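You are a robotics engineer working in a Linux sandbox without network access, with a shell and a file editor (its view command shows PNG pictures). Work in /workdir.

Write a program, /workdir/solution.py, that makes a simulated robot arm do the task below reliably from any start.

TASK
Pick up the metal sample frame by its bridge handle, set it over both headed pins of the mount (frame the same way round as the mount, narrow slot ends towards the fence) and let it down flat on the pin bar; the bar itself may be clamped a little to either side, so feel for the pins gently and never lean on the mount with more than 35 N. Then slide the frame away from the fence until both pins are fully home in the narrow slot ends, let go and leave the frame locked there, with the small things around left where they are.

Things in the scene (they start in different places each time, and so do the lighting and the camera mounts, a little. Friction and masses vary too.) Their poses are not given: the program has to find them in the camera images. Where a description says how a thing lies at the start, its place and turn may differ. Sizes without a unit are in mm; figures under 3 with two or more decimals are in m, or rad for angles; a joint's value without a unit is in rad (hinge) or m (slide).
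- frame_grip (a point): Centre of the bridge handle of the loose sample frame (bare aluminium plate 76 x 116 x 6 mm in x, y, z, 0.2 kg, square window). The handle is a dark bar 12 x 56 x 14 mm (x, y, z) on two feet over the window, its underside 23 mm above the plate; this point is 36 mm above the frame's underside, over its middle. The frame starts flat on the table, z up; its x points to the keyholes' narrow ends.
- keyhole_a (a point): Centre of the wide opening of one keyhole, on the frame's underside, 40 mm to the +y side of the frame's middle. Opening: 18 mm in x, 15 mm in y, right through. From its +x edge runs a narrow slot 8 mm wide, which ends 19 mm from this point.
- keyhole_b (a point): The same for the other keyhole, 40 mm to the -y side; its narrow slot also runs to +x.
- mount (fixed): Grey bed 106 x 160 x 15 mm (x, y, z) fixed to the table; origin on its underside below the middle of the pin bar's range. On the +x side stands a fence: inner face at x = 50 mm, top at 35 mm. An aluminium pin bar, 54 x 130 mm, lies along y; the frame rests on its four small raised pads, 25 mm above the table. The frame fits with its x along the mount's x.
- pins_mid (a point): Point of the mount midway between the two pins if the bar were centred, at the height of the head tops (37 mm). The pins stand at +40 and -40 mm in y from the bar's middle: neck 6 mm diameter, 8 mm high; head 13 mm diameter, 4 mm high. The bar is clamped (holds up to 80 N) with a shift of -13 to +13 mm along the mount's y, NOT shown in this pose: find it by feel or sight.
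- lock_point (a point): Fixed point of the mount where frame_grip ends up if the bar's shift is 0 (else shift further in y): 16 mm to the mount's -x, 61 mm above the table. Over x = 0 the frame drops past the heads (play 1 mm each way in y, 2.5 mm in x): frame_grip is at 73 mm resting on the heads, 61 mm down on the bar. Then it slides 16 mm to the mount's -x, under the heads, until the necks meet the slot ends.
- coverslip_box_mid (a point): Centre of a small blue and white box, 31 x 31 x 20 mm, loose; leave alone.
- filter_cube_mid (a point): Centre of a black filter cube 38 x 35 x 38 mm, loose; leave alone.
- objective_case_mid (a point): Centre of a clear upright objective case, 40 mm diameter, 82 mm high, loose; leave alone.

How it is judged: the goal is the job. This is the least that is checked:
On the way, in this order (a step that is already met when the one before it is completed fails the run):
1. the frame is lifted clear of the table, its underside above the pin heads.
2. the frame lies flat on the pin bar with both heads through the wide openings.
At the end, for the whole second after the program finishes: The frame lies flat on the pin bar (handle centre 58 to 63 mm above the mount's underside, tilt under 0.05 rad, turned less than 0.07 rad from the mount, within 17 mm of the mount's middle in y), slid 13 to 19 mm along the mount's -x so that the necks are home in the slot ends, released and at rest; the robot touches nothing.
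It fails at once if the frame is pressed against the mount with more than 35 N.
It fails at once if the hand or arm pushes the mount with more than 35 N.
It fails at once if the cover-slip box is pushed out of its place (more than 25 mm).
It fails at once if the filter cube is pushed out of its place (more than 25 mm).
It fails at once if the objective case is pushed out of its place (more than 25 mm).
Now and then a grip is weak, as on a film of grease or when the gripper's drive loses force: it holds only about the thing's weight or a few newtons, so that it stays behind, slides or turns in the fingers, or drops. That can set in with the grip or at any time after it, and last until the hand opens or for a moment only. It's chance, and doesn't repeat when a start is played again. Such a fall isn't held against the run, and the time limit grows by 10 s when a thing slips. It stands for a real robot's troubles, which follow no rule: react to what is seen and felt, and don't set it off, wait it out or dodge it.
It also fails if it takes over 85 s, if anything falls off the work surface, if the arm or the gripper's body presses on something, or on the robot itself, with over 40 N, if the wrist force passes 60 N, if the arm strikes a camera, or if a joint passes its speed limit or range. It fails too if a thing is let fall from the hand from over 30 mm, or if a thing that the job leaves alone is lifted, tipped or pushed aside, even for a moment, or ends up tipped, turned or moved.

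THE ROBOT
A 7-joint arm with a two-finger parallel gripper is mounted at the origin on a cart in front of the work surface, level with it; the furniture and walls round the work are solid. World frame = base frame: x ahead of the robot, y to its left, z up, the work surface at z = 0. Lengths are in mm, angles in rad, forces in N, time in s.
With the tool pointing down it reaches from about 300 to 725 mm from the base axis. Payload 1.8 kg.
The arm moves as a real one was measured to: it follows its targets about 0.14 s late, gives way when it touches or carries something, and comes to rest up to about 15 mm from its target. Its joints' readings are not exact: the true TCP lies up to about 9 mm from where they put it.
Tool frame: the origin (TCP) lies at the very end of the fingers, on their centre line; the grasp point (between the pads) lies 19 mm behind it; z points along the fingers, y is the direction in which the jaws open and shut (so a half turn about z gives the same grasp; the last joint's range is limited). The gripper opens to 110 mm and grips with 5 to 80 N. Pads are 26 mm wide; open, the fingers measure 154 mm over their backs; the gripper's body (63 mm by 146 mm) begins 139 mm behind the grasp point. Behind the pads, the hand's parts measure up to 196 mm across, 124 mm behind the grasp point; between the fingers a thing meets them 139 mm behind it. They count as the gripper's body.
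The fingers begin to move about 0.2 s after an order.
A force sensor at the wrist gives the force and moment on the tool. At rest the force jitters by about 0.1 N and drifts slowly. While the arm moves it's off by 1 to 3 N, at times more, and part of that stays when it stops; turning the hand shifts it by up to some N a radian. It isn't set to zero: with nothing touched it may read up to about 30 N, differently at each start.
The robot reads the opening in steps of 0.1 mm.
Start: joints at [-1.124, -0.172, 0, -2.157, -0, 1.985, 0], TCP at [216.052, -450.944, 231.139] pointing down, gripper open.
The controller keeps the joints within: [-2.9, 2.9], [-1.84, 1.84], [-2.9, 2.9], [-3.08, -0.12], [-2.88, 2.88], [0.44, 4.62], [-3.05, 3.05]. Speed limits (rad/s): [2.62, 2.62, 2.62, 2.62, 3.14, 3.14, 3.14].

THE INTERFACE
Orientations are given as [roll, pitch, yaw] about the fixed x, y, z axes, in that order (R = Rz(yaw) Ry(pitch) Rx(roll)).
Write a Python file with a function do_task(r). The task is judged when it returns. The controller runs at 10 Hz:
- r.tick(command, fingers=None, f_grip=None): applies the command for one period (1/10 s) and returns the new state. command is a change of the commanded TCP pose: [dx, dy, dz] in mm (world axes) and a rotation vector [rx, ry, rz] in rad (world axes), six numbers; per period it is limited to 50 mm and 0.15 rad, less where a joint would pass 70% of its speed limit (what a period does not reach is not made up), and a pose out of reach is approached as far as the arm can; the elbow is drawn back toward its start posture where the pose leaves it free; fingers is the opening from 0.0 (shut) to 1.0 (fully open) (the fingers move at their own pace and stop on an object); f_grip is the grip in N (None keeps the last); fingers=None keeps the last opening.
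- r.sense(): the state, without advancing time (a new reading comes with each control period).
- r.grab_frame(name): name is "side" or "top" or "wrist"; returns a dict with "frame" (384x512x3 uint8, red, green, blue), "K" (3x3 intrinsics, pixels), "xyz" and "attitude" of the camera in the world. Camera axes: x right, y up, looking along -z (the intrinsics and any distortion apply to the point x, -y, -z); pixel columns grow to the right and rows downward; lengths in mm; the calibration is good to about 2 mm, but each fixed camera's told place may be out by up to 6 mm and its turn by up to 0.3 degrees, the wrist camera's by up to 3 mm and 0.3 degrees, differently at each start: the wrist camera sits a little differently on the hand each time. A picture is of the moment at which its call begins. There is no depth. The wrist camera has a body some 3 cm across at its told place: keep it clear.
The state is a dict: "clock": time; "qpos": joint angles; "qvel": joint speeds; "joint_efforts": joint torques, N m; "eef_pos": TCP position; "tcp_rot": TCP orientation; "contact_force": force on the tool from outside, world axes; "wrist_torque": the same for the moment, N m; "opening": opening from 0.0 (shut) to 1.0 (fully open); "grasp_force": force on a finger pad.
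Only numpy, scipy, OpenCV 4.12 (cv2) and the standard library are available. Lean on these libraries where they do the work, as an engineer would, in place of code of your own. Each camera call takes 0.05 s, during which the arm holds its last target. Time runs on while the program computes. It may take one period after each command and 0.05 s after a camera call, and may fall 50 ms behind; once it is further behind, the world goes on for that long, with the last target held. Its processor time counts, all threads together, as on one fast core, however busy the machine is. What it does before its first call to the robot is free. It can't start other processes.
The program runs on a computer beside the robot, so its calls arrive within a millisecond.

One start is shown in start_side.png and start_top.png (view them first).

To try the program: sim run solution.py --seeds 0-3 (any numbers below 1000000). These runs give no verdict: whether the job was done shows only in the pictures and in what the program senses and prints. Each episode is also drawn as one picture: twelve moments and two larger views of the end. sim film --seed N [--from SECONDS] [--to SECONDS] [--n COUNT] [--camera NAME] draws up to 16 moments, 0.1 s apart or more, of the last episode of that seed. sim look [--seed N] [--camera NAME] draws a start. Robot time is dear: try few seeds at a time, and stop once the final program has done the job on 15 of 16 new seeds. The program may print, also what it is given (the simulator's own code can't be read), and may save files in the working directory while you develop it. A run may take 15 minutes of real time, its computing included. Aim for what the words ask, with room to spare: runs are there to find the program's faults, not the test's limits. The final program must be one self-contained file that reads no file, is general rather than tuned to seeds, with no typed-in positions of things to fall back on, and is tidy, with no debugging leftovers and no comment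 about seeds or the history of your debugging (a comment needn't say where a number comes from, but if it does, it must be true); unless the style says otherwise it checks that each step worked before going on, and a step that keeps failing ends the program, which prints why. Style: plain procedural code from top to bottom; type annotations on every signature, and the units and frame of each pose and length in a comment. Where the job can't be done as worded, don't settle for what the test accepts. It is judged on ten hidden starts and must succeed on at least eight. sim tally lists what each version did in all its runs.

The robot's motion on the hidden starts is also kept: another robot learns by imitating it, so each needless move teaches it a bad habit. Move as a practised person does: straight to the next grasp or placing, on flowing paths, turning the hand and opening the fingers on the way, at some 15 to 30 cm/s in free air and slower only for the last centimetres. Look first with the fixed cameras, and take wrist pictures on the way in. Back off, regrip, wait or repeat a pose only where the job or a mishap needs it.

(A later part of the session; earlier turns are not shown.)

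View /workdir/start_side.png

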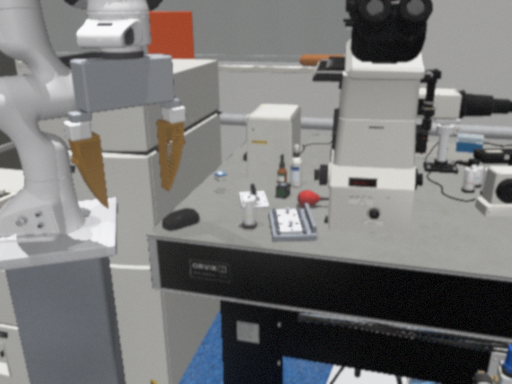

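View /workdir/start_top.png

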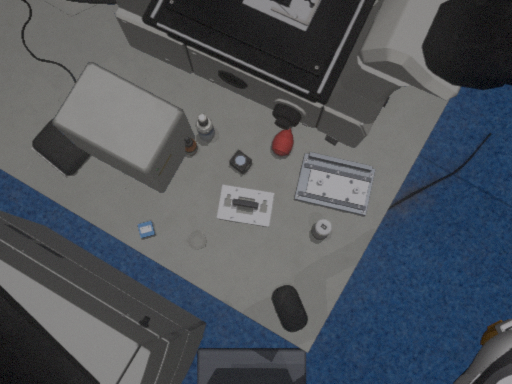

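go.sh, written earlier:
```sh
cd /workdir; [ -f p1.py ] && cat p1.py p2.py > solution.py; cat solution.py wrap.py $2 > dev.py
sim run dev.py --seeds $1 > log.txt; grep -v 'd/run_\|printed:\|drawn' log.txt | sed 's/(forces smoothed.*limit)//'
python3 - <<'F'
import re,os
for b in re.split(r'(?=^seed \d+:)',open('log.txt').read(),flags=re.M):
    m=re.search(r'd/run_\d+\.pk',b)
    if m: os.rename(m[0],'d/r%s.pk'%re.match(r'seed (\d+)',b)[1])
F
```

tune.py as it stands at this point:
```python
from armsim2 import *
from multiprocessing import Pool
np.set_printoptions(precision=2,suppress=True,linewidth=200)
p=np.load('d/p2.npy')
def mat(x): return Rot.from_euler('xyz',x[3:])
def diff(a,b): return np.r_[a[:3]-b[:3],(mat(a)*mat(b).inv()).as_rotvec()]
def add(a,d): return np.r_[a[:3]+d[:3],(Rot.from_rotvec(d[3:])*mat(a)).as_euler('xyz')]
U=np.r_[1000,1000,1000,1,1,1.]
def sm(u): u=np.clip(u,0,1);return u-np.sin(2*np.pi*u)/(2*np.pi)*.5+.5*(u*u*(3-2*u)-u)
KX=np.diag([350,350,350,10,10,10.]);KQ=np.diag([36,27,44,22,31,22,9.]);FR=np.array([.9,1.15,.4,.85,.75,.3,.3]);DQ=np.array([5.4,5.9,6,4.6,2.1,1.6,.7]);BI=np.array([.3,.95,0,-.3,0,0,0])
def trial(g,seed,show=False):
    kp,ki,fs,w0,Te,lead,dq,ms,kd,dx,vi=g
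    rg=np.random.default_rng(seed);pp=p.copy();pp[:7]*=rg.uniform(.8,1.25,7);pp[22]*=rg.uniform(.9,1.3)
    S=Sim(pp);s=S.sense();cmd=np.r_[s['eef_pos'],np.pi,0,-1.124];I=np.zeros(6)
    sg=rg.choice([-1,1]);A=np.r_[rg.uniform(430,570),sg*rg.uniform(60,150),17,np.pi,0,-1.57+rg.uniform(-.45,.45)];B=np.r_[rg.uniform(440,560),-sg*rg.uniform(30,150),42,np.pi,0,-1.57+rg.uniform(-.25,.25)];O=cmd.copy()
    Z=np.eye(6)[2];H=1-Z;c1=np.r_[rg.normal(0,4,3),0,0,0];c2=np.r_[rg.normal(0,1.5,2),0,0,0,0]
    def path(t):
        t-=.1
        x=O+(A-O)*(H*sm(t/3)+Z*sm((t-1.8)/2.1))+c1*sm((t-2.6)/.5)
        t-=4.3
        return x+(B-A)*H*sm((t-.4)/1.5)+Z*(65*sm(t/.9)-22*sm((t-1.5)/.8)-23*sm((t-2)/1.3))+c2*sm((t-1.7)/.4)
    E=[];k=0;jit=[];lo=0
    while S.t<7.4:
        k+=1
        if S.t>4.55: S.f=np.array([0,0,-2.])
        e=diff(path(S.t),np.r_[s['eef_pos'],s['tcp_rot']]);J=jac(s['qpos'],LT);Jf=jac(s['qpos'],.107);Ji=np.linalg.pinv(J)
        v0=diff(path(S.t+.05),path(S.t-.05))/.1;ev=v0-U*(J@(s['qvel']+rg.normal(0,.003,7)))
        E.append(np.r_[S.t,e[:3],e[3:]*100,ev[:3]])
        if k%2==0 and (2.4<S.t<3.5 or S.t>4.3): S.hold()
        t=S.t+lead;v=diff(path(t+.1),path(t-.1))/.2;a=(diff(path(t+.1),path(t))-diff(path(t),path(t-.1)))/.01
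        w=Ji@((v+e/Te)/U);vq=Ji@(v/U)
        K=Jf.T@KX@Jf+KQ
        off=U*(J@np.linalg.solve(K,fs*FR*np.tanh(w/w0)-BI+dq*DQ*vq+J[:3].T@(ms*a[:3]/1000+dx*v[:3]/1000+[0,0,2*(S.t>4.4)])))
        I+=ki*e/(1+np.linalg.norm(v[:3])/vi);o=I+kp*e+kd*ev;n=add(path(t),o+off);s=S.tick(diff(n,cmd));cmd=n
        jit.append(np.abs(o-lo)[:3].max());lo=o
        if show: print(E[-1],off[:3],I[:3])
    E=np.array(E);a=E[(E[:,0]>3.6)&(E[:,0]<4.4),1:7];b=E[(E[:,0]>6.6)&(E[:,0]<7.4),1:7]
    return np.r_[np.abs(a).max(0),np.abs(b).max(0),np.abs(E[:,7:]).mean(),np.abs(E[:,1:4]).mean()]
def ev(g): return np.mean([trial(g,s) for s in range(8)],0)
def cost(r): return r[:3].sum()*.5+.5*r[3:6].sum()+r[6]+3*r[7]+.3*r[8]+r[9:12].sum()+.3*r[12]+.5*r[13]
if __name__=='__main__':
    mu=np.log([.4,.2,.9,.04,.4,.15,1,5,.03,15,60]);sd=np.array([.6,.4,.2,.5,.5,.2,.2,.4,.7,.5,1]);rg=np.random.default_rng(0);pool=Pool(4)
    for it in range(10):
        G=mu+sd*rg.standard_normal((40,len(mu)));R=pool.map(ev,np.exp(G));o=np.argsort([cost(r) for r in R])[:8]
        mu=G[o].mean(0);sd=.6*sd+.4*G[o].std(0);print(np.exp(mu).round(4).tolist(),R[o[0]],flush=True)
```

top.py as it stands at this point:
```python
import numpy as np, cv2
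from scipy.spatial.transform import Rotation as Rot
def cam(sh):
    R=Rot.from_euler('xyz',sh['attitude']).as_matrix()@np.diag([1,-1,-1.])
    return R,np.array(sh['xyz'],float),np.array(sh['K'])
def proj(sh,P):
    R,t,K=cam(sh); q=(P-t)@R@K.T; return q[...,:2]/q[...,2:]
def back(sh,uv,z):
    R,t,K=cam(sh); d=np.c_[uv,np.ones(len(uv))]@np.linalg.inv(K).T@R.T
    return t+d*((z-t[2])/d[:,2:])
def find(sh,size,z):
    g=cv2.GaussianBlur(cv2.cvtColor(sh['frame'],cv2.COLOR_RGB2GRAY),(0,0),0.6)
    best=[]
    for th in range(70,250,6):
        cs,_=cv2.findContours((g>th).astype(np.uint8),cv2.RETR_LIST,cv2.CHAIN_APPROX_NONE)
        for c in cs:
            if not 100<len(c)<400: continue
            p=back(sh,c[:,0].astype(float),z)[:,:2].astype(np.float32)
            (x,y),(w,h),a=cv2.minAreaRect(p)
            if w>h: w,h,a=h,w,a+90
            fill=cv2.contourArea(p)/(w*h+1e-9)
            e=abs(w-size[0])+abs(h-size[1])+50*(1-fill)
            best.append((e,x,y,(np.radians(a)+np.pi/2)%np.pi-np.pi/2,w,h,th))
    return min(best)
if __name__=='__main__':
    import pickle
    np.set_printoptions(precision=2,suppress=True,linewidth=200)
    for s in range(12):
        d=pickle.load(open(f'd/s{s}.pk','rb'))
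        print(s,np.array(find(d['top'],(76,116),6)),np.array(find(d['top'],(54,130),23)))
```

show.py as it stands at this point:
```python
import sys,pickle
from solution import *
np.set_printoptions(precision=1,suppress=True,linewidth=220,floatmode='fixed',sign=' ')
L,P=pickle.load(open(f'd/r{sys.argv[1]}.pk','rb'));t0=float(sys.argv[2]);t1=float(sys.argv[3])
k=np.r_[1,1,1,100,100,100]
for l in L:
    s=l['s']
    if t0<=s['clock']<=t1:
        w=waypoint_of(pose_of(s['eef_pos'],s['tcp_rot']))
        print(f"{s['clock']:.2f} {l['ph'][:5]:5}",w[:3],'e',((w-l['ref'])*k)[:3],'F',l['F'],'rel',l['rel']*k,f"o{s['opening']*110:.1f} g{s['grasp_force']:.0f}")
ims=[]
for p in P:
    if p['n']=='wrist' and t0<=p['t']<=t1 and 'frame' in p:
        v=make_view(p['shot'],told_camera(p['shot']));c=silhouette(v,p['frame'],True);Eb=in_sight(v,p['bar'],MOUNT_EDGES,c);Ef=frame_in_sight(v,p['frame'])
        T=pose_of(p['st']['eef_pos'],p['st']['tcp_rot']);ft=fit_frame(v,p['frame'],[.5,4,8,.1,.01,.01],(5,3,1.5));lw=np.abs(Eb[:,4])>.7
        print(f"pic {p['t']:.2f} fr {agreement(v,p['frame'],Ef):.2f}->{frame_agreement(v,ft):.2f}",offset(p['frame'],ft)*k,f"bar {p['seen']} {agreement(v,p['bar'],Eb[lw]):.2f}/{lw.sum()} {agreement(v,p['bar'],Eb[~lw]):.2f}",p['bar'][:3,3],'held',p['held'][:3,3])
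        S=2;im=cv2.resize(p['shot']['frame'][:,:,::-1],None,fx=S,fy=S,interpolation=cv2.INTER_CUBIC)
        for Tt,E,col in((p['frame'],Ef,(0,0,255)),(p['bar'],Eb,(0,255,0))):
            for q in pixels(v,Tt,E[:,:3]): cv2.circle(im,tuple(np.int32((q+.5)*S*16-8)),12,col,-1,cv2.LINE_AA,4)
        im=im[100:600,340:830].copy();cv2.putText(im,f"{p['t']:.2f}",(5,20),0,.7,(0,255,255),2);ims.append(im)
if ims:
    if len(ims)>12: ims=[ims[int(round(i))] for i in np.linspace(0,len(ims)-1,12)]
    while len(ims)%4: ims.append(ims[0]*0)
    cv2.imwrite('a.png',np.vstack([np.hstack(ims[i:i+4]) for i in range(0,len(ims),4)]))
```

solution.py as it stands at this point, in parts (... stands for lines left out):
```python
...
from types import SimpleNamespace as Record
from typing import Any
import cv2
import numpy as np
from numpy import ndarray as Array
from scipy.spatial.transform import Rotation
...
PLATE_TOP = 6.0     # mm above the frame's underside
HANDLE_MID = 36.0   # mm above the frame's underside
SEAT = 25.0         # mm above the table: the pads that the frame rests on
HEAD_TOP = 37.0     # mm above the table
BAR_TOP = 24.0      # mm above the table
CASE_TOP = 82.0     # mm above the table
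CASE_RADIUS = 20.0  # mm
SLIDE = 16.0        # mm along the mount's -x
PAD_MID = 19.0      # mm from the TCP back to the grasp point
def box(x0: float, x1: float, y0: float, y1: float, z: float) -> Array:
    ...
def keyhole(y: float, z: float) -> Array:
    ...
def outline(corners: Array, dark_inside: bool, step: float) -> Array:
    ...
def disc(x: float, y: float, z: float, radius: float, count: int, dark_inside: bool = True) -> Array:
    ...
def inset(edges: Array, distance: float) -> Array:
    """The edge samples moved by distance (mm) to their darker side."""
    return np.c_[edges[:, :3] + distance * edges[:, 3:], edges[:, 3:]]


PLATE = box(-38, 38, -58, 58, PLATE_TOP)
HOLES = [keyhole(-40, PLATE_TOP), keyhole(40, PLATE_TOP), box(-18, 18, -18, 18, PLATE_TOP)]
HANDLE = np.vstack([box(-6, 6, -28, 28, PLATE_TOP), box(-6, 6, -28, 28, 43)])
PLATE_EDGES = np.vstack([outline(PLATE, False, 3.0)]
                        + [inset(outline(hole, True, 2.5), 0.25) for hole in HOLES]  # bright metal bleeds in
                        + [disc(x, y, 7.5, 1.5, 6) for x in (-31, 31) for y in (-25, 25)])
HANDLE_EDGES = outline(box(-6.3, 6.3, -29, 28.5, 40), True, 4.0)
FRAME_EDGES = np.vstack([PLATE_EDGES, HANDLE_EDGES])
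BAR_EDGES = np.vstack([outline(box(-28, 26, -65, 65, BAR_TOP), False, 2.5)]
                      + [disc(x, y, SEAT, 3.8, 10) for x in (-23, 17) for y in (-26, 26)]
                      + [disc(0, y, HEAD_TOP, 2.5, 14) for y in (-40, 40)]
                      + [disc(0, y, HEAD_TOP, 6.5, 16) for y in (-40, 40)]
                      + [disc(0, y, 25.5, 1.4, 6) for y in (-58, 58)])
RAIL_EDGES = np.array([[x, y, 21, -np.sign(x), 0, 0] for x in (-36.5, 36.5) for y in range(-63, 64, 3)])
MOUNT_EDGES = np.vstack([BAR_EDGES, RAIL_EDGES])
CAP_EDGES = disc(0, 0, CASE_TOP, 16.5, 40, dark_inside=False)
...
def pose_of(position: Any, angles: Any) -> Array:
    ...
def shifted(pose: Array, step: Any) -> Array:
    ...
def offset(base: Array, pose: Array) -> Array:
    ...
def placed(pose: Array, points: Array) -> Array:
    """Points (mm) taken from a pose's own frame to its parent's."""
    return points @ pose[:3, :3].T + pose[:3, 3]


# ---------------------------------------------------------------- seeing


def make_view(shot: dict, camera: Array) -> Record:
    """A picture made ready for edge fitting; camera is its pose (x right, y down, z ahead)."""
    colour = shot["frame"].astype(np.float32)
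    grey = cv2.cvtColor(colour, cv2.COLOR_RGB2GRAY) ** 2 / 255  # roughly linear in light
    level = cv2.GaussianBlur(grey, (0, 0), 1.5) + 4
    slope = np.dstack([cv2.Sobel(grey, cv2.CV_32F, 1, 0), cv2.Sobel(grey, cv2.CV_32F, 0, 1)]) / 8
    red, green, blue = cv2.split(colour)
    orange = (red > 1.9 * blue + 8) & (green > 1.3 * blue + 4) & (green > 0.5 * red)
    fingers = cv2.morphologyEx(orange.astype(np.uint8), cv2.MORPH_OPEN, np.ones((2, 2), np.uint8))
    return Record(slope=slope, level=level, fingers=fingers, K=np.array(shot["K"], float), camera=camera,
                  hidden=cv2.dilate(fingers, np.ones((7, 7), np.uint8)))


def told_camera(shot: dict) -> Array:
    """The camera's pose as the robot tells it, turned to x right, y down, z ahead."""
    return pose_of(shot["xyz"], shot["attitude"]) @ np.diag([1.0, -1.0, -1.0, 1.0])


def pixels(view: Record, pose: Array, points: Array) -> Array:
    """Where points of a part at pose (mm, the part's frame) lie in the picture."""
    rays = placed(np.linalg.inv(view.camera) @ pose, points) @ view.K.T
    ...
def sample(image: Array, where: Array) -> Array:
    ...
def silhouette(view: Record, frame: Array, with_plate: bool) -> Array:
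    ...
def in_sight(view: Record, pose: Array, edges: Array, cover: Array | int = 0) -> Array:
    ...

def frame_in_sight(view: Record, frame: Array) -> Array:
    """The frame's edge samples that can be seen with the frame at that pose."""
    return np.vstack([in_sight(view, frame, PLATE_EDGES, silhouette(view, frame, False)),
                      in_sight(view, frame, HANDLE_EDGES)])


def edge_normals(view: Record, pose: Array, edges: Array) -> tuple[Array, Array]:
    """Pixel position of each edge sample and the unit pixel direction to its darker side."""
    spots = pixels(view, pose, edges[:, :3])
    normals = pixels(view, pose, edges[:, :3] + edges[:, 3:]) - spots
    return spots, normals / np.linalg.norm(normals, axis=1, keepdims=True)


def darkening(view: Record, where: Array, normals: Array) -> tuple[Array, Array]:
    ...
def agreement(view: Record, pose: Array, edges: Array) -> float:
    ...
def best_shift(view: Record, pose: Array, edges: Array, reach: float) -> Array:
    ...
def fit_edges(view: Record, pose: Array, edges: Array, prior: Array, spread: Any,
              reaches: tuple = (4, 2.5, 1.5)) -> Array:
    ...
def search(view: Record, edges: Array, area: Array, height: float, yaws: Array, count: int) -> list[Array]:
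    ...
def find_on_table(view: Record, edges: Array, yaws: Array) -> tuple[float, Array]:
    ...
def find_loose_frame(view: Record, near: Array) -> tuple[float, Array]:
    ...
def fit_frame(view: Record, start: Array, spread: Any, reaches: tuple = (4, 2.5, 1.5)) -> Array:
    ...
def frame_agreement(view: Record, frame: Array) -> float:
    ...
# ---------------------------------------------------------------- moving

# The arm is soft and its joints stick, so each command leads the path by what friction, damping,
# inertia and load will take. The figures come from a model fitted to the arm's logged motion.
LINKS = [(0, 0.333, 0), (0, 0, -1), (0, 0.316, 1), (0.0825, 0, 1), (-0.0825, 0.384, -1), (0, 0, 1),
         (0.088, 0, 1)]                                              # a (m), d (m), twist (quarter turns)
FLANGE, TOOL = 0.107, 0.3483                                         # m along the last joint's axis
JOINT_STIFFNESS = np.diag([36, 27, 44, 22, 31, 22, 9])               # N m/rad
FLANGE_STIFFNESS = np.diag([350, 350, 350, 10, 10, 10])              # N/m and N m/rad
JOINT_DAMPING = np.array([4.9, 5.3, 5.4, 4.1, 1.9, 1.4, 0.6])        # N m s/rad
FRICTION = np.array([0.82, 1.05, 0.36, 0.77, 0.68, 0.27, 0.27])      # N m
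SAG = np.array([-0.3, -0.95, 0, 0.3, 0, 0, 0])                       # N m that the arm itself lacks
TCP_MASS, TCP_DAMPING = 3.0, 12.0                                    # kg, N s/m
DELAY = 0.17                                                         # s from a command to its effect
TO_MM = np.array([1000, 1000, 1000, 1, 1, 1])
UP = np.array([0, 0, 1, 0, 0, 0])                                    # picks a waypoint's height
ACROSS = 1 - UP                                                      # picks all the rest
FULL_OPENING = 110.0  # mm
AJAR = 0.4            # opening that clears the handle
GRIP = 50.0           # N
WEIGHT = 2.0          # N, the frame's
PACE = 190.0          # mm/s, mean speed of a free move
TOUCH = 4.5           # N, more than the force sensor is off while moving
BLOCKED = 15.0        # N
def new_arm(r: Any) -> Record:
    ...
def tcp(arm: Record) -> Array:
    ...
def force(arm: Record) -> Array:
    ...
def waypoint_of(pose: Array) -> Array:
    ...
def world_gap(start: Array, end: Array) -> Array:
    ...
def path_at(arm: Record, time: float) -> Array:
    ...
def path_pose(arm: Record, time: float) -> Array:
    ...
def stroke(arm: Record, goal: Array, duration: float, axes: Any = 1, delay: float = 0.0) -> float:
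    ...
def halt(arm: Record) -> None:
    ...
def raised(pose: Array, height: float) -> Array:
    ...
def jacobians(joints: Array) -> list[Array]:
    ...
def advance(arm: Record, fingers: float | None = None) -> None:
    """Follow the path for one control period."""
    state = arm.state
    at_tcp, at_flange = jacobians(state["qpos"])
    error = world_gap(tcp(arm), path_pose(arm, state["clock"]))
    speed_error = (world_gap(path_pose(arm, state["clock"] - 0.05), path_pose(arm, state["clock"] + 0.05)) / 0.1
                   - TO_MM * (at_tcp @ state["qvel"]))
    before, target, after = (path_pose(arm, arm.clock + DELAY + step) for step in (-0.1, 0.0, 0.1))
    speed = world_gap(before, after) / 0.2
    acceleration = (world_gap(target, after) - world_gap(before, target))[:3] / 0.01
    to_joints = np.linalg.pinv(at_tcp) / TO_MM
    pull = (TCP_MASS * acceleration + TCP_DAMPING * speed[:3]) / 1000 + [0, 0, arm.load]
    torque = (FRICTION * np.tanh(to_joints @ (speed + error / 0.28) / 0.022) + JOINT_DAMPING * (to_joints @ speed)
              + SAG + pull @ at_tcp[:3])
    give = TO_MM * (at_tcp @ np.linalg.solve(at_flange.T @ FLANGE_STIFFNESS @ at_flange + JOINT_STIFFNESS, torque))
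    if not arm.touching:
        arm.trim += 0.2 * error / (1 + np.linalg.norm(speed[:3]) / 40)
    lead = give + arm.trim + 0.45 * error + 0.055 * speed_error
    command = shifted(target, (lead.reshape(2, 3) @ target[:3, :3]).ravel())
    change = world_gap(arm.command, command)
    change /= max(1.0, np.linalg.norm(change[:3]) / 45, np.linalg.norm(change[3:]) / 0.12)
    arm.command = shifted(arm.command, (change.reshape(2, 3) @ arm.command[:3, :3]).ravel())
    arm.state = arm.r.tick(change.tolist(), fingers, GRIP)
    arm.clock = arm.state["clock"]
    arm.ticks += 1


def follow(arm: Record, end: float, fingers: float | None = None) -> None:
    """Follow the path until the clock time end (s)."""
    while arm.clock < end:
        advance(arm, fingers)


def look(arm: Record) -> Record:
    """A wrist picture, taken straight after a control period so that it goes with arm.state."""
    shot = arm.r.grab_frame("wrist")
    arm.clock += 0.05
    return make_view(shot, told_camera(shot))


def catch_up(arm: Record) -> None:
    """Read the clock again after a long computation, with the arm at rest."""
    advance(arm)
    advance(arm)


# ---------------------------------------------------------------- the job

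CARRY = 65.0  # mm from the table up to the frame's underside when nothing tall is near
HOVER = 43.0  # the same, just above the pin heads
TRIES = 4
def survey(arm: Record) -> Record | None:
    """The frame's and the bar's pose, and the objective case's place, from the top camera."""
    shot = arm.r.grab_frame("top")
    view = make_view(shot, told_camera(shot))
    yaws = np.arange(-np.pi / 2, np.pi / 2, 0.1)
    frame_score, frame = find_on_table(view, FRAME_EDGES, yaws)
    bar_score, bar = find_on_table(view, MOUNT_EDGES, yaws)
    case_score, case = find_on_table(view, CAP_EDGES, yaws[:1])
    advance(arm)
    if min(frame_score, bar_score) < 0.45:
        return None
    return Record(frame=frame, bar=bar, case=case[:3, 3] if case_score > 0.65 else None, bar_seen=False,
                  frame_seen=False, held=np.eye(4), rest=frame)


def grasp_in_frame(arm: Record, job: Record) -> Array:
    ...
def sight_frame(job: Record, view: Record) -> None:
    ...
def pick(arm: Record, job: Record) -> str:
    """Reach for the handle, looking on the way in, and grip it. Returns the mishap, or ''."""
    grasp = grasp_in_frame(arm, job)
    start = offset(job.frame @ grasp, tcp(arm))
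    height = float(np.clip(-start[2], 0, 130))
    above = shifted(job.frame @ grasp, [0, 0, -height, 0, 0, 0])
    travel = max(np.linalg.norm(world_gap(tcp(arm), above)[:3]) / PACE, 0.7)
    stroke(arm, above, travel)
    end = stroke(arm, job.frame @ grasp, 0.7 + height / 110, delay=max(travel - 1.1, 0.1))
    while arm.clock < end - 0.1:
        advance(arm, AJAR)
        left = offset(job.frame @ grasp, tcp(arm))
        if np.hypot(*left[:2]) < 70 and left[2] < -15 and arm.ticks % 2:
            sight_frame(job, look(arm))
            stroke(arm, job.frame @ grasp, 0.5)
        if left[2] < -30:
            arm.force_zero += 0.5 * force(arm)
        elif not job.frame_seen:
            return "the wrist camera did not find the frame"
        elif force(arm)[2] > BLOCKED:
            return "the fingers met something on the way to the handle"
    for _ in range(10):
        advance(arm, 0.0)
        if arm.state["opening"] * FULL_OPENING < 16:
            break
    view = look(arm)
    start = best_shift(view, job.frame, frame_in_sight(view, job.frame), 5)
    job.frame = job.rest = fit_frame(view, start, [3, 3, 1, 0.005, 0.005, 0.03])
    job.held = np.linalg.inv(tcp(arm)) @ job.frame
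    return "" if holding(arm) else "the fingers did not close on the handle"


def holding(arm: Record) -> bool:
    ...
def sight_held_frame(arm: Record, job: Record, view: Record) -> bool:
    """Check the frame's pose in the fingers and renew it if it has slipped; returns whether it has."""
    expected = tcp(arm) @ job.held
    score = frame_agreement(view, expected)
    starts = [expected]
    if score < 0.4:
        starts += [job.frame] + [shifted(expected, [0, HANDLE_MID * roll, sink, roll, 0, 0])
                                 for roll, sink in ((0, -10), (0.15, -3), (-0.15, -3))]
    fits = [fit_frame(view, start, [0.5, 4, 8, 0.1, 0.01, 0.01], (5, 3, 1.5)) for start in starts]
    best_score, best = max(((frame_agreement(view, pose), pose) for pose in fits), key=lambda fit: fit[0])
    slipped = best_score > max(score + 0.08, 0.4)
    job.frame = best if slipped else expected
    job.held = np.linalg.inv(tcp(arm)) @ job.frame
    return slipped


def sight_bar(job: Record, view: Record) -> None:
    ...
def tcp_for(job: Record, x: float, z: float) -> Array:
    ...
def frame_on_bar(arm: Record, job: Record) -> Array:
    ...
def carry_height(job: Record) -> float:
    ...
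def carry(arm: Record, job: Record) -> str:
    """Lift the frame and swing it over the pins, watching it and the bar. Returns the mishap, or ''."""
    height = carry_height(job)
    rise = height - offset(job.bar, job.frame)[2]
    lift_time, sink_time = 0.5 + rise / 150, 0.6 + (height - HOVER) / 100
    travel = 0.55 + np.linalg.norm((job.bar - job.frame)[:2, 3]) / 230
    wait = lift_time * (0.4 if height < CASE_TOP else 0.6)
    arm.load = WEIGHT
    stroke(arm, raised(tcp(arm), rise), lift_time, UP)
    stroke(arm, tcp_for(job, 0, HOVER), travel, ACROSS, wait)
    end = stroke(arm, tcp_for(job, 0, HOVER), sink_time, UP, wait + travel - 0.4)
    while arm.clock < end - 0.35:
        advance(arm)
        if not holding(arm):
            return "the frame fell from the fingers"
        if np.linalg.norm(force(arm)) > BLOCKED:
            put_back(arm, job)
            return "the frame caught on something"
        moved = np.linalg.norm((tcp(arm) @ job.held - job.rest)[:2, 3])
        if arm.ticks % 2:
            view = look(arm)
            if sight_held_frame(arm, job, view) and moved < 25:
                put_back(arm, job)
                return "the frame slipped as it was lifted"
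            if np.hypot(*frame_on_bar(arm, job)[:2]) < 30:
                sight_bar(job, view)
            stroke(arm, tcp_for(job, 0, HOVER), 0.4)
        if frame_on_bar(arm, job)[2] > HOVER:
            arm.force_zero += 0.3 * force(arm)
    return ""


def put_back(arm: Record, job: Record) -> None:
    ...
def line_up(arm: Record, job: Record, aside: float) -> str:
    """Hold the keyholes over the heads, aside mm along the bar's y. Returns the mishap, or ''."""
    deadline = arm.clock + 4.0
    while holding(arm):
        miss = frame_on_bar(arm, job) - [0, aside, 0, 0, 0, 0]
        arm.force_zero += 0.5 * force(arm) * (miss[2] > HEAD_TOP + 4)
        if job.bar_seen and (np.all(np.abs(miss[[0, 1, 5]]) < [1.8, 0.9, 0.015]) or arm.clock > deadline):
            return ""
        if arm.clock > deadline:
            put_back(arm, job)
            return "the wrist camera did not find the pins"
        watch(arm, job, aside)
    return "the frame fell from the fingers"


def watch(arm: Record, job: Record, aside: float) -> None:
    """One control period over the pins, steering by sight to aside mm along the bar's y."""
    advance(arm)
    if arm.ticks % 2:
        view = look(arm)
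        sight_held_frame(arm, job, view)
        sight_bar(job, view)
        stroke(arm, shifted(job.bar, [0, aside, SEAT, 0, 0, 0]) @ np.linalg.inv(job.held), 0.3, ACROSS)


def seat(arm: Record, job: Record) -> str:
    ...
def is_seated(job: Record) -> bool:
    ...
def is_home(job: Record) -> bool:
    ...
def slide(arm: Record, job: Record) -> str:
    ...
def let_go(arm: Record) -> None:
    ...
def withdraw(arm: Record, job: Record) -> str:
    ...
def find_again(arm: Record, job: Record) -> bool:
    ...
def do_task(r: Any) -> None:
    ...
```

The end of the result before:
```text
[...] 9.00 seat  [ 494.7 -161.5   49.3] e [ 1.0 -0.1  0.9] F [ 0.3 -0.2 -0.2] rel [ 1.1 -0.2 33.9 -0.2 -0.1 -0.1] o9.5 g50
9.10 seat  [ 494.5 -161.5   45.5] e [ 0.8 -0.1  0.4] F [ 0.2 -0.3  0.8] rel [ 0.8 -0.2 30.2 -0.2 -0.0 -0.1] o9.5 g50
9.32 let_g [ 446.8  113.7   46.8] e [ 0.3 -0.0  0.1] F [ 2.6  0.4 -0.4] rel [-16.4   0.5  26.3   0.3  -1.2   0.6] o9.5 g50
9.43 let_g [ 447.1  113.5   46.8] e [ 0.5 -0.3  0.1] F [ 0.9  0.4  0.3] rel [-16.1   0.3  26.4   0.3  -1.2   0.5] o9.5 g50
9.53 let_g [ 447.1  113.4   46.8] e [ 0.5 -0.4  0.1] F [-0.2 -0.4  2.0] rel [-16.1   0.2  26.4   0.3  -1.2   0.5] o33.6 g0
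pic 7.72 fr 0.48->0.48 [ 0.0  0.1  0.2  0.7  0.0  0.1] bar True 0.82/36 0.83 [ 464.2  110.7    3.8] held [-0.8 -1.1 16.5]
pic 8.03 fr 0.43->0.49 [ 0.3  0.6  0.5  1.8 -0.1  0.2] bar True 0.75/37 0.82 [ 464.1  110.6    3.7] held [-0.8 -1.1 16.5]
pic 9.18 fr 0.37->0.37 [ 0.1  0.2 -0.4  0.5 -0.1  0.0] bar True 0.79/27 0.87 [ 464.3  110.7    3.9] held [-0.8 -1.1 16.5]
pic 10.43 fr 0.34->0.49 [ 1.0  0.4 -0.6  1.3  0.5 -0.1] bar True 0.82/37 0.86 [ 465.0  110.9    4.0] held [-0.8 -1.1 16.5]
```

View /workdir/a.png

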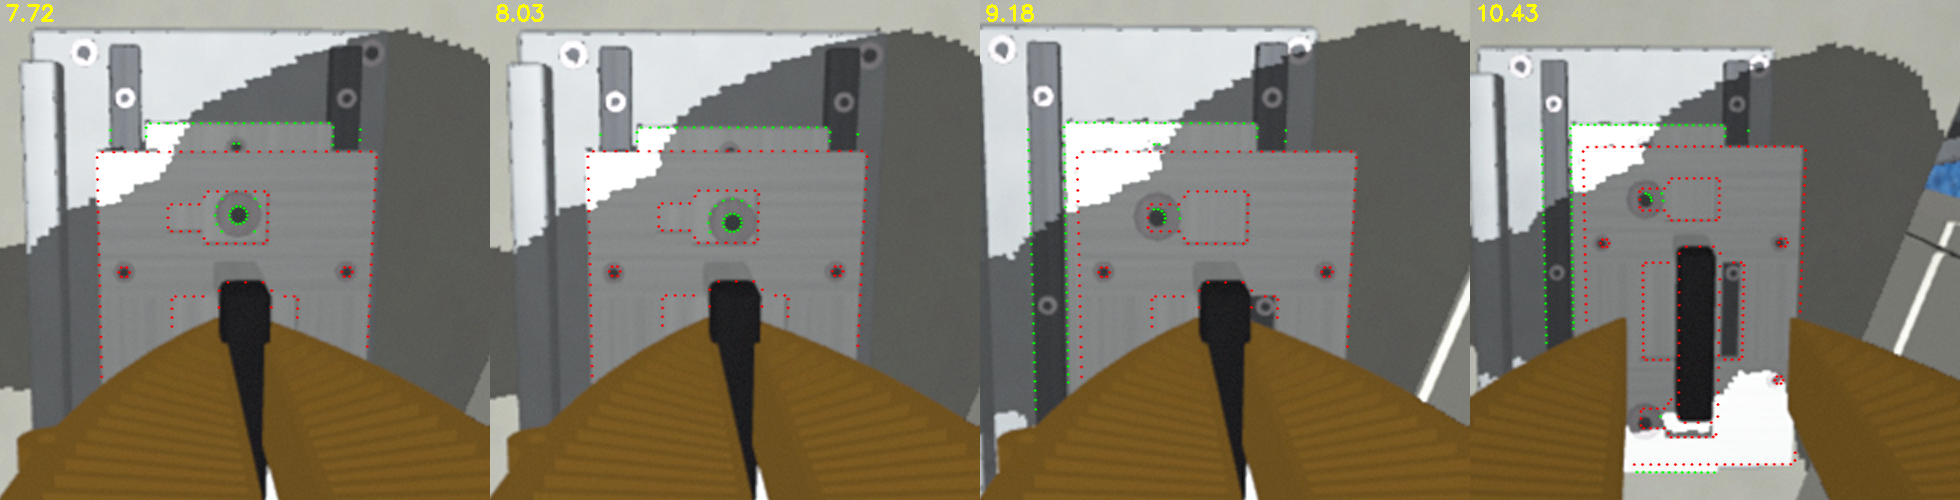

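```bash
cd /workdir; python3 - <<'E'
s=open('tune.py').read()
s=s.replace("kp,ki,fs,w0,Te,lead,dq,ms,kd,dx,vi=g","kp,ki,fs,w0,Te,lead,dq,ms,kd,dx,vi,la,tc=g").replace("w=Ji@((v+e/Te)/U)","w=Ji@((v+(e+la*ev)/Te)/U)")
s=s.replace("KX=np.diag([350,350,350,10,10,10.]);KQ=np.diag([36,27,44,22,31,22,9.]);FR=np.array([.9,1.15,.4,.85,.75,.3,.3]);DQ=np.array([5.4,5.9,6,4.6,2.1,1.6,.7]);BI=np.array([.3,.95,0,-.3,0,0,0])","KX=np.diag([390,390,390,13,13,13.]);KQ=np.diag([40,30,50,25,35,25,10.]);FR=np.array([1,1.3,.45,.9,.85,.37,.37]);DQ=np.array([6.1,6.8,6.5,5.1,2.6,1.9,.9]);BI=np.array([.5,1,-.1,-.3,0,0,0])")
s=s.replace("c1*sm((t-2.6)/.5)","c1*sm((t-2.5)/.9)").replace("c2*sm((t-1.7)/.4)","c2*sm((t-1.6)/tc)").replace("rg.normal(0,1.5,2)","rg.normal(0,2.2,2)").replace("pp[22]*=rg.uniform(.9,1.3)","pp[22]*=rg.uniform(.9,1.4);pp[[16,20,24,26]]*=rg.uniform(.8,1.05)")
s=s.replace("if k%2==0 and","if (k+seed)%2==0 and").replace(".3*r[12]",".5*r[12]")
s=s.replace("mu=np.log([.4,.2,.9,.04,.4,.15,1,5,.03,15,60]);sd=np.array([.6,.4,.2,.5,.5,.2,.2,.4,.7,.5,1])","print(ev([.45,.2,.85,.022,.28,.17,.8,3,.055,12,40,0,.4]));mu=np.log([.3,.2,.9,.03,.4,.17,.9,3,.055,12,40,.1,.7]);sd=np.array([.7,.4,.15,.5,.5,.15,.2,.4,.5,.5,.7,.6,.3])").replace("range(8)],0)","range(12)],0)").replace("range(10):","range(12):")
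open('tune.py','w').write(s)
E
OMP_NUM_THREADS=1 OPENBLAS_NUM_THREADS=1 python3 tune.py
```

```text
[0.56 1.07 1.14 0.34 0.36 0.47 0.85 1.4  1.55 0.25 0.19 0.29 6.6  1.2 ]
[0.276, 0.1765, 0.8471, 0.0295, 0.3378, 0.1819, 0.9218, 3.1509, 0.0569, 12.1269, 26.1964, 0.1205, 0.7426] [0.54 1.41 1.19 0.35 0.39 0.38 0.9  1.23 1.27 0.28 0.17 0.37 6.27 1.44]
[0.3298, 0.1795, 0.8033, 0.0228, 0.3434, 0.1791, 0.8467, 3.2206, 0.0437, 12.696, 13.5539, 0.1148, 0.8212] [0.63 1.33 1.24 0.35 0.37 0.34 0.94 1.08 1.69 0.26 0.21 0.44 6.41 1.32]
[0.2325, 0.1809, 0.8095, 0.0174, 0.3361, 0.1794, 0.8896, 3.3631, 0.0429, 15.1786, 9.7756, 0.0894, 0.8943] [0.63 1.64 1.13 0.34 0.29 0.34 0.83 0.92 1.16 0.2  0.18 0.4  5.78 1.54]
[0.2599, 0.1726, 0.7952, 0.0173, 0.2658, 0.1842, 0.8331, 3.6705, 0.0452, 16.8316, 7.7648, 0.08, 1.007] [0.58 1.82 1.14 0.35 0.28 0.31 0.91 0.84 1.18 0.23 0.17 0.44 5.94 1.65]
[0.2747, 0.1776, 0.7835, 0.0176, 0.2988, 0.1825, 0.7693, 3.2823, 0.0547, 15.0965, 5.7641, 0.0746, 1.223] [0.66 1.71 1.06 0.35 0.3  0.29 0.74 0.88 1.32 0.21 0.17 0.41 6.02 1.72]
[0.2968, 0.1691, 0.8202, 0.017, 0.2741, 0.1848, 0.7004, 3.0885, 0.0686, 16.2053, 4.7458, 0.0812, 1.3663] [0.54 1.57 1.06 0.33 0.26 0.29 0.76 0.89 1.26 0.21 0.16 0.41 6.04 1.55]
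[0.2354, 0.1614, 0.8263, 0.0185, 0.2981, 0.1901, 0.708, 3.2438, 0.0653, 16.65, 4.9006, 0.0869, 1.5796] [0.72 1.78 1.19 0.33 0.32 0.31 0.54 0.86 1.09 0.21 0.15 0.44 5.93 1.85]
[0.2172, 0.1496, 0.7959, 0.0178, 0.2908, 0.1857, 0.7337, 3.2914, 0.0667, 16.064, 4.62, 0.0801, 1.7877] [0.63 1.61 1.09 0.37 0.3  0.3  0.57 0.76 1.46 0.22 0.16 0.42 5.96 1.69]
[0.2344, 0.1777, 0.7846, 0.0171, 0.2576, 0.1843, 0.7355, 3.0112, 0.0617, 17.2454, 3.2974, 0.0769, 2.0574] [0.63 1.69 1.09 0.34 0.29 0.3  0.53 0.77 1.31 0.21 0.15 0.41 5.86 1.75]
[0.2366, 0.1995, 0.7848, 0.0178, 0.2559, 0.1854, 0.7089, 2.9873, 0.0621, 16.6304, 2.9013, 0.0706, 2.1249] [0.6  1.7  1.15 0.36 0.29 0.33 0.58 0.79 1.29 0.23 0.15 0.42 5.83 1.54]
[0.1998, 0.1988, 0.7791, 0.0185, 0.2806, 0.1849, 0.7403, 2.8693, 0.063, 17.0061, 2.8663, 0.0659, 2.1796] [0.6  1.62 1.09 0.36 0.3  0.33 0.59 0.77 1.45 0.23 0.16 0.43 5.84 1.5 ]
[0.1867, 0.1823, 0.7858, 0.0178, 0.2633, 0.1864, 0.7408, 2.7963, 0.0613, 16.5087, 3.2146, 0.068, 2.2658] [0.59 1.64 1.09 0.35 0.28 0.33 0.59 0.77 1.18 0.21 0.15 0.4  5.9  1.74]
```

```bash
cd /workdir; cat > t4.py <<'E'
from tune import *
G=[[.45,.2,.85,.022,.28,.17,.8,3,.055,12,40,0,.4],[.45,.2,.85,.022,.28,.17,.8,3,.055,12,40,0,.7]]
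b=[.27,.18,.8,.02,.32,.183,.8,3.2,.058,15,8,.08,.7];G.append(b)
for i,vs in ((0,(0,.6)),(1,(.1,.3)),(4,(.2,.6)),(8,(0,.1)),(10,(20,)),(11,(0,.2)),(12,(.5,.9))):
    for v in vs: g=list(b);g[i]=v;G.append(g)
for g,r in zip(G,Pool(4).map(ev,G)): print(g,r)
E
OMP_NUM_THREADS=1 OPENBLAS_NUM_THREADS=1 python3 t4.py
```

```text
[0.45, 0.2, 0.85, 0.022, 0.28, 0.17, 0.8, 3, 0.055, 12, 40, 0, 0.4] [0.56 1.07 1.14 0.34 0.36 0.47 0.85 1.4  1.55 0.25 0.19 0.29 6.6  1.2 ]
[0.45, 0.2, 0.85, 0.022, 0.28, 0.17, 0.8, 3, 0.055, 12, 40, 0, 0.7] [0.56 1.07 1.14 0.34 0.36 0.47 0.87 1.44 1.57 0.24 0.18 0.32 6.57 1.2 ]
[0.27, 0.18, 0.8, 0.02, 0.32, 0.183, 0.8, 3.2, 0.058, 15, 8, 0.08, 0.7] [0.58 1.68 1.07 0.34 0.32 0.32 0.79 0.94 1.27 0.25 0.17 0.41 5.9  1.44]
[0, 0.18, 0.8, 0.02, 0.32, 0.183, 0.8, 3.2, 0.058, 15, 8, 0.08, 0.7] [0.72 2.12 1.27 0.38 0.36 0.33 0.92 0.96 1.19 0.27 0.15 0.47 5.79 1.7 ]
[0.6, 0.18, 0.8, 0.02, 0.32, 0.183, 0.8, 3.2, 0.058, 15, 8, 0.08, 0.7] [0.52 1.49 1.01 0.31 0.29 0.34 0.83 1.1  1.52 0.22 0.21 0.36 6.54 1.25]
[0.27, 0.1, 0.8, 0.02, 0.32, 0.183, 0.8, 3.2, 0.058, 15, 8, 0.08, 0.7] [0.64 1.73 1.09 0.34 0.33 0.31 0.79 0.89 1.35 0.25 0.17 0.43 5.87 1.44]
[0.27, 0.3, 0.8, 0.02, 0.32, 0.183, 0.8, 3.2, 0.058, 15, 8, 0.08, 0.7] [0.51 1.6  1.02 0.33 0.31 0.35 0.82 1.08 1.16 0.25 0.17 0.4  5.92 1.43]
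[0.27, 0.18, 0.8, 0.02, 0.2, 0.183, 0.8, 3.2, 0.058, 15, 8, 0.08, 0.7] [0.53 1.58 1.01 0.32 0.27 0.31 0.83 0.98 1.31 0.21 0.17 0.36 5.92 1.41]
[0.27, 0.18, 0.8, 0.02, 0.6, 0.183, 0.8, 3.2, 0.058, 15, 8, 0.08, 0.7] [0.72 1.85 1.13 0.37 0.4  0.32 0.86 0.94 1.28 0.3  0.17 0.48 5.94 1.46]
[0.27, 0.18, 0.8, 0.02, 0.32, 0.183, 0.8, 3.2, 0, 15, 8, 0.08, 0.7] [0.63 1.73 1.12 0.37 0.34 0.32 0.79 1.01 1.43 0.25 0.15 0.43 6.37 1.52]
[0.27, 0.18, 0.8, 0.02, 0.32, 0.183, 0.8, 3.2, 0.1, 15, 8, 0.08, 0.7] [0.61 1.89 1.09 0.33 0.31 0.29 0.85 0.95 1.24 0.26 0.17 0.42 5.92 1.4 ]
[0.27, 0.18, 0.8, 0.02, 0.32, 0.183, 0.8, 3.2, 0.058, 15, 20, 0.08, 0.7] [0.54 1.72 1.04 0.33 0.35 0.35 0.79 1.04 1.2  0.24 0.16 0.38 5.93 1.43]
[0.27, 0.18, 0.8, 0.02, 0.32, 0.183, 0.8, 3.2, 0.058, 15, 8, 0, 0.7] [0.56 1.73 1.09 0.38 0.31 0.35 0.82 0.97 1.25 0.25 0.16 0.41 5.92 1.45]
[0.27, 0.18, 0.8, 0.02, 0.32, 0.183, 0.8, 3.2, 0.058, 15, 8, 0.2, 0.7] [0.59 1.72 1.05 0.33 0.31 0.27 0.88 0.95 1.3  0.26 0.17 0.42 5.94 1.42]
[0.27, 0.18, 0.8, 0.02, 0.32, 0.183, 0.8, 3.2, 0.058, 15, 8, 0.08, 0.5] [0.58 1.68 1.07 0.34 0.32 0.32 0.66 0.95 1.27 0.25 0.16 0.39 5.91 1.43]
[0.27, 0.18, 0.8, 0.02, 0.32, 0.183, 0.8, 3.2, 0.058, 15, 8, 0.08, 0.9] [0.58 1.68 1.07 0.34 0.32 0.32 0.88 0.91 1.28 0.24 0.17 0.43 5.9  1.44]
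```

```bash
cd /workdir; cat > ed.py <<'E'
s=open('solution.py').read()
def rep(a,b,n=1):
    global s
    assert s.count(a)==n,(s.count(a),a); s=s.replace(a,b)
def between(a,b,new):
    global s
    i=s.index(a);j=s.index(b,i);s=s[:i]+new+s[j:]
def save(): open('solution.py','w').write(s)
E
python3 - <<'E'
from ed import *
between("JOINT_STIFFNESS =","TO_MM =",'''JOINT_STIFFNESS = np.diag([40, 30, 50, 25, 35, 25, 10])              # N m/rad
FLANGE_STIFFNESS = np.diag([390, 390, 390, 13, 13, 13])              # N/m and N m/rad
JOINT_DAMPING = np.array([4.9, 5.4, 5.2, 4.1, 2.1, 1.5, 0.7])        # N m s/rad
FRICTION = np.array([0.8, 1.04, 0.36, 0.72, 0.68, 0.3, 0.3])         # N m
SAG = np.array([-0.5, -1.0, 0.1, 0.3, 0, 0, 0])                      # N m that the arm itself lacks
TCP_MASS, TCP_DAMPING = 3.2, 15.0                                    # kg, N s/m
DELAY = 0.183                                                        # s from a command to its effect
''')
rep('''    torque = (FRICTION * np.tanh(to_joints @ (speed + error / 0.28) / 0.022) + JOINT_DAMPING * (to_joints @ speed)
              + SAG + pull @ at_tcp[:3])
''','''    wanted = to_joints @ (speed + (error + 0.08 * speed_error) / 0.3)
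    torque = FRICTION * np.tanh(wanted / 0.02) + JOINT_DAMPING * (to_joints @ speed) + SAG + pull @ at_tcp[:3]
''')
rep("0.2 * error / (1 + np.linalg.norm(speed[:3]) / 40)","0.16 * error / (1 + np.linalg.norm(speed[:3]) / 15)")
rep("0.45 * error + 0.055 * speed_error","0.27 * error + 0.06 * speed_error")
between("PLATE_EDGES =","HANDLE_EDGES =",'''RIM_EDGES = inset(np.vstack([outline(PLATE, False, 3.0)] + [outline(hole, True, 2.5) for hole in HOLES]),
                  0.22)  # bright metal looks a little larger than it is
SCREW_EDGES = np.vstack([disc(x, y, 7.5, 1.5, 8) for x in (-31, 31) for y in (-25, 25)])
PLATE_EDGES = np.vstack([RIM_EDGES, SCREW_EDGES])
''')
rep("BAR_EDGES = np.vstack([outline(box(-28, 26, -65, 65, BAR_TOP), False, 2.5)]","BAR = box(-28, 26, -65, 65, BAR_TOP)\nBAR_EDGES = np.vstack([outline(BAR, False, 2.5)]")
between("    return Record(slope=slope","\n\ndef told_camera",'''    return Record(slope=slope, level=level, K=np.array(shot["K"], float), camera=told_camera(shot),
                  hidden=cv2.dilate(fingers, np.ones((7, 7), np.uint8)), metal=np.zeros_like(fingers))
''')
rep('''def make_view(shot: dict, camera: Array) -> Record:
    """A picture made ready for edge fitting; camera is its pose (x right, y down, z ahead)."""''','''def make_view(shot: dict) -> Record:
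    """A picture made ready for edge fitting, with the camera's pose and a mask of the fingers."""''')
rep('''    shot = arm.r.grab_frame("top")
    view = make_view(shot, told_camera(shot))
''','''    view = make_view(arm.r.grab_frame("top"))
''')
between("def look(arm","\n\ndef catch_up",'''def look(arm: Record, job: Record) -> Record:
    """A wrist picture, taken straight after a control period so that it goes with arm.state."""
    view = make_view(arm.r.grab_frame("wrist"))
    arm.clock += 0.05
    cv2.fillConvexPoly(view.metal, np.int32(pixels(view, job.bar, BAR).round()), 1)
    return view
''')
import ed
ed.s=ed.s.replace("look(arm)","look(arm, job)")
between('''    """The frame's edge samples that can be seen''',"\n\ndef edge_normals",'''    """The frame's edge samples that show with the frame at that pose; its rims do not against the bar."""
    handle = silhouette(view, frame, False)
    return np.vstack([in_sight(view, frame, RIM_EDGES, handle | view.metal),
                      in_sight(view, frame, SCREW_EDGES, handle), in_sight(view, frame, HANDLE_EDGES)])
''')
rep("    if score < 0.4:","    if score < 0.5:")
rep('''    slipped = best_score > max(score + 0.08, 0.4)
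''','''    near_side = PLATE[placed(job.held, PLATE)[:, 0] > 0]
    drift = np.linalg.norm(pixels(view, best, near_side) - pixels(view, expected, near_side), axis=1).max()
    slipped = best_score > max(score + 0.1, 0.5) and drift > 1.0
''')
rep("stroke(arm, job.frame @ grasp, 0.5)","stroke(arm, job.frame @ grasp, 0.8)")
rep("[:2]) < 30:","[:2]) < 45:")
rep("stroke(arm, tcp_for(job, 0, HOVER), 0.4)\n","stroke(arm, tcp_for(job, 0, HOVER), 0.6)\n")
rep("@ np.linalg.inv(job.held), 0.3, ACROSS)","@ np.linalg.inv(job.held), 0.6, ACROSS)")
rep('''    deadline = arm.clock + 4.0
    while holding(arm):
        miss = frame_on_bar(arm, job) - [0, aside, 0, 0, 0, 0]
''','''    deadline = arm.clock + 4.0
    while holding(arm):
        miss = frame_on_bar(arm, job) - [0, aside, 0, 0, 0, 0]
        sideways = 1000 * jacobians(arm.state["qpos"])[0][:3] @ arm.state["qvel"] @ job.bar[:3, 1]  # mm/s
        steady = np.all(np.abs([*miss[[0, 1, 5]], miss[1] + 0.1 * sideways]) < [2.0, 1.0, 0.015, 1.0])
''')
rep("(np.all(np.abs(miss[[0, 1, 5]]) < [1.8, 0.9, 0.015]) or","(steady or")
save()
E
sed -i "s/v=make_view(p\['shot'\],told_camera(p\['shot'\]));/v=make_view(p['shot']);cv2.fillConvexPoly(v.metal,np.int32(pixels(v,p['bar'],BAR).round()),1);/" show.py
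cat > summ.py <<'E'
import sys,pickle
from solution import *
np.set_printoptions(precision=1,suppress=True,linewidth=220,floatmode='fixed',sign=' ')
for k in sys.argv[1:]:
    L,P=pickle.load(open(f'd/r{k}.pk','rb'));S=[l for l in L if l['ph'] in('seat','line_up') or l['ph']=='carry' and l['rel'][2]<62 and abs(l['rel'][1])<10]
    H={tuple(p['held'][:3,3].round(1)) for p in P if 'held' in p}
    print(k,'y',np.array([l['rel'][1] for l in S]),'\n  z',np.array([l['rel'][2] for l in S]),'\n  x',np.array([l['rel'][0] for l in S]),'holds',len(H)-1,'grip',min(l['s']['grasp_force'] for l in L if l['ph'] in('carry','seat','slide')))
E
bash go.sh 5-10; python3 summ.py 5 6 7 8 9 10
```

```text
seed 5: ran (11.23 s, 0.23 s of it while the program computed)
  peaks : {'wrist_N': 8.0, 'joint_speed': 0.43}
    The frame is locked on the mount.
    survey@0.4 pick@3.7 carry@5.9 line_up@6.4 seat@7.5 slide@8.7 let_go@9.0 withdraw@9.9
    final [-16.259, -1.028, 25.64, -0.004, -0.007, -0.001]
seed 6: ran (17.67 s, 0.17 s of it while the program computed)
  peaks : {'wrist_N': 6.11, 'joint_speed': 0.27}
    Mishap: the frame stopped short of the slot ends.
    The frame is locked on the mount.
    survey@0.3 pick@5.1 carry@7.4 line_up@9.1 seat@10.3 slide@11.8[the frame stopped short of the slot ends] let_go@12.1 find_again@12.1 pick@13.5 slide@15.1 let_go@15.4 withdraw@16.4
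    final [-16.05, -0.813, 25.728, -0.002, -0.009, 0.001]
seed 7: ran (15.92 s, 0.17 s of it while the program computed)
  peaks : {'wrist_N': 7.1, 'joint_speed': 0.3}
    Mishap: the frame slipped as it was lifted.
    The frame is locked on the mount.
    survey@0.3 pick@5.0 put_back@6.1 carry@6.1[the frame slipped as it was lifted] let_go@6.4 find_again@6.5 pick@7.9 carry@10.2 line_up@11.1 seat@12.2 slide@13.4 let_go@13.7 withdraw@14.6
    final [-16.486, 1.163, 24.799, 0.013, -0.016, -0.001]
seed 8: ran (13.66 s, 0.26 s of it while the program computed)
  peaks : {'wrist_N': 6.64, 'joint_speed': 0.29}
    The frame is locked on the mount.
    survey@0.4 pick@5.3 carry@7.7 line_up@8.7 seat@9.9 slide@11.1 let_go@11.4 withdraw@12.4
    final [-16.127, 0.35, 25.157, 0.0, -0.008, 0.002]
seed 9: ran (11.52 s, 0.22 s of it while the program computed)
  peaks : {'wrist_N': 7.04, 'joint_speed': 0.28}
    The frame is locked on the mount.
    survey@0.4 pick@4.4 carry@6.3 line_up@6.3 seat@7.3 slide@9.0 let_go@9.3 withdraw@10.2
    final [-16.165, -0.622, 25.811, -0.002, -0.011, -0.002]
seed 10: ran (11.42 s, 0.22 s of it while the program computed)
  peaks : {'wrist_N': 8.1, 'joint_speed': 0.28}
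    The frame is locked on the mount.
    survey@0.4 pick@3.8 carry@6.1 line_up@6.4 seat@7.6 slide@8.9 let_go@9.2 withdraw@10.1
    final [-16.336, -1.12, 26.017, -0.003, -0.013, 0.003]
6 run
5 y [-0.1  0.3 -6.2 -5.5 -2.0 -0.6 -1.2 -1.3  0.1  0.1 -1.3 -1.6 -0.2 -0.0 -0.4] 
  z [ 55.8  51.2  45.6  43.6  43.6  43.7  43.9  44.0  43.7  42.5  39.4  36.6  32.0  28.9  26.3] 
  x [-1.2 -0.0  0.4  0.1  0.3  0.4  0.5  0.5  0.3  0.4  0.3  0.7  0.6  0.6  1.0] holds 1 grip 49.9960152050042
6 y [ 5.2  3.0  3.1  3.0  2.9  2.8  2.4  2.1  2.0  2.0  1.7  1.5  1.3  1.3  1.2  1.1  0.9  0.8  0.9  1.0  1.1  1.0  0.8  0.7  0.7  0.8] 
  z [ 61.9  57.8  49.8  46.1  43.4  43.3  43.6  43.6  43.6  43.6  43.5  43.5  43.7  43.7  44.0  44.0  44.1  44.1  44.0  43.6  41.9  39.7  35.4  32.1  27.1  25.6] 
  x [ 1.5  1.3  0.9  1.1  1.5  1.5  1.3  1.2  1.2  1.2  1.0  0.9  0.9  0.8  0.9  0.8  0.7  0.7  0.6  0.4  0.3  0.2  0.3  0.5  0.3 -0.1] holds 3 grip 14.445702060183976
7 y [ 7.7  5.1  4.2  3.7  2.4  1.7  1.5  1.6  1.4  1.0  0.8  1.0  1.0  0.8  0.6  0.7  1.0  0.8  0.4] 
  z [ 61.1  57.6  50.2  46.0  42.8  42.7  43.0  43.0  43.2  43.2  43.4  43.4  43.5  42.9  40.8  38.2  33.4  30.0  26.8] 
  x [-0.6 -0.2  0.1  0.4  0.4  0.2  0.5  0.5  0.4  0.4  0.5  0.5  0.5  0.6  0.1  0.2  0.6  0.7  0.5] holds 4 grip 6.194421797990799
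8 y [ 2.8  2.0  2.1  2.0  1.6  1.2  1.1  1.0  1.0  0.8  0.6  0.5  0.5  0.5  0.6  0.5  0.5  0.6  0.4] 
  z [ 58.2  51.7  47.7  43.9  43.2  43.3  43.3  43.6  43.6  43.8  43.8  44.1  44.2  43.4  41.2  36.6  33.2  28.5  26.0] 
  x [-3.5 -2.0 -1.2 -0.9 -1.3 -1.1 -1.1 -1.0 -1.0 -1.0 -1.0 -0.9 -0.3  0.5  0.9  1.0  1.0  1.0  1.0] holds 1 grip 49.96266755195393
9 y [-0.3 -0.3 -0.7 -0.3  0.2 -0.2 -0.6 -0.7 -0.5 -0.6 -0.7 -0.4] 
  z [ 58.7  53.7  50.6  46.0  43.6  42.2  41.8  40.7  38.8  34.4  31.1  26.4] 
  x [-12.7  -2.5  -0.4   1.7   0.9   0.1   0.1  -0.1  -0.1   0.1   0.4   0.3] holds 1 grip 49.999583395165246
10 y [-5.4 -0.3 -2.5 -3.5 -4.0 -2.7 -0.6 -0.6 -1.6 -2.0 -1.6 -1.5 -1.7 -1.5 -1.6 -1.7] 
  z [ 61.9  58.8  52.7  48.9  44.3  43.1  42.9  42.8  42.9  42.4  41.1  39.6  36.3  33.2  27.7  26.4] 
  x [-5.3 -2.3 -0.8  0.3  1.1  0.4  0.6  0.8  0.7  0.9  0.3  0.2  0.5  0.9  0.5  0.3] holds 1 grip 49.998467342957156
```

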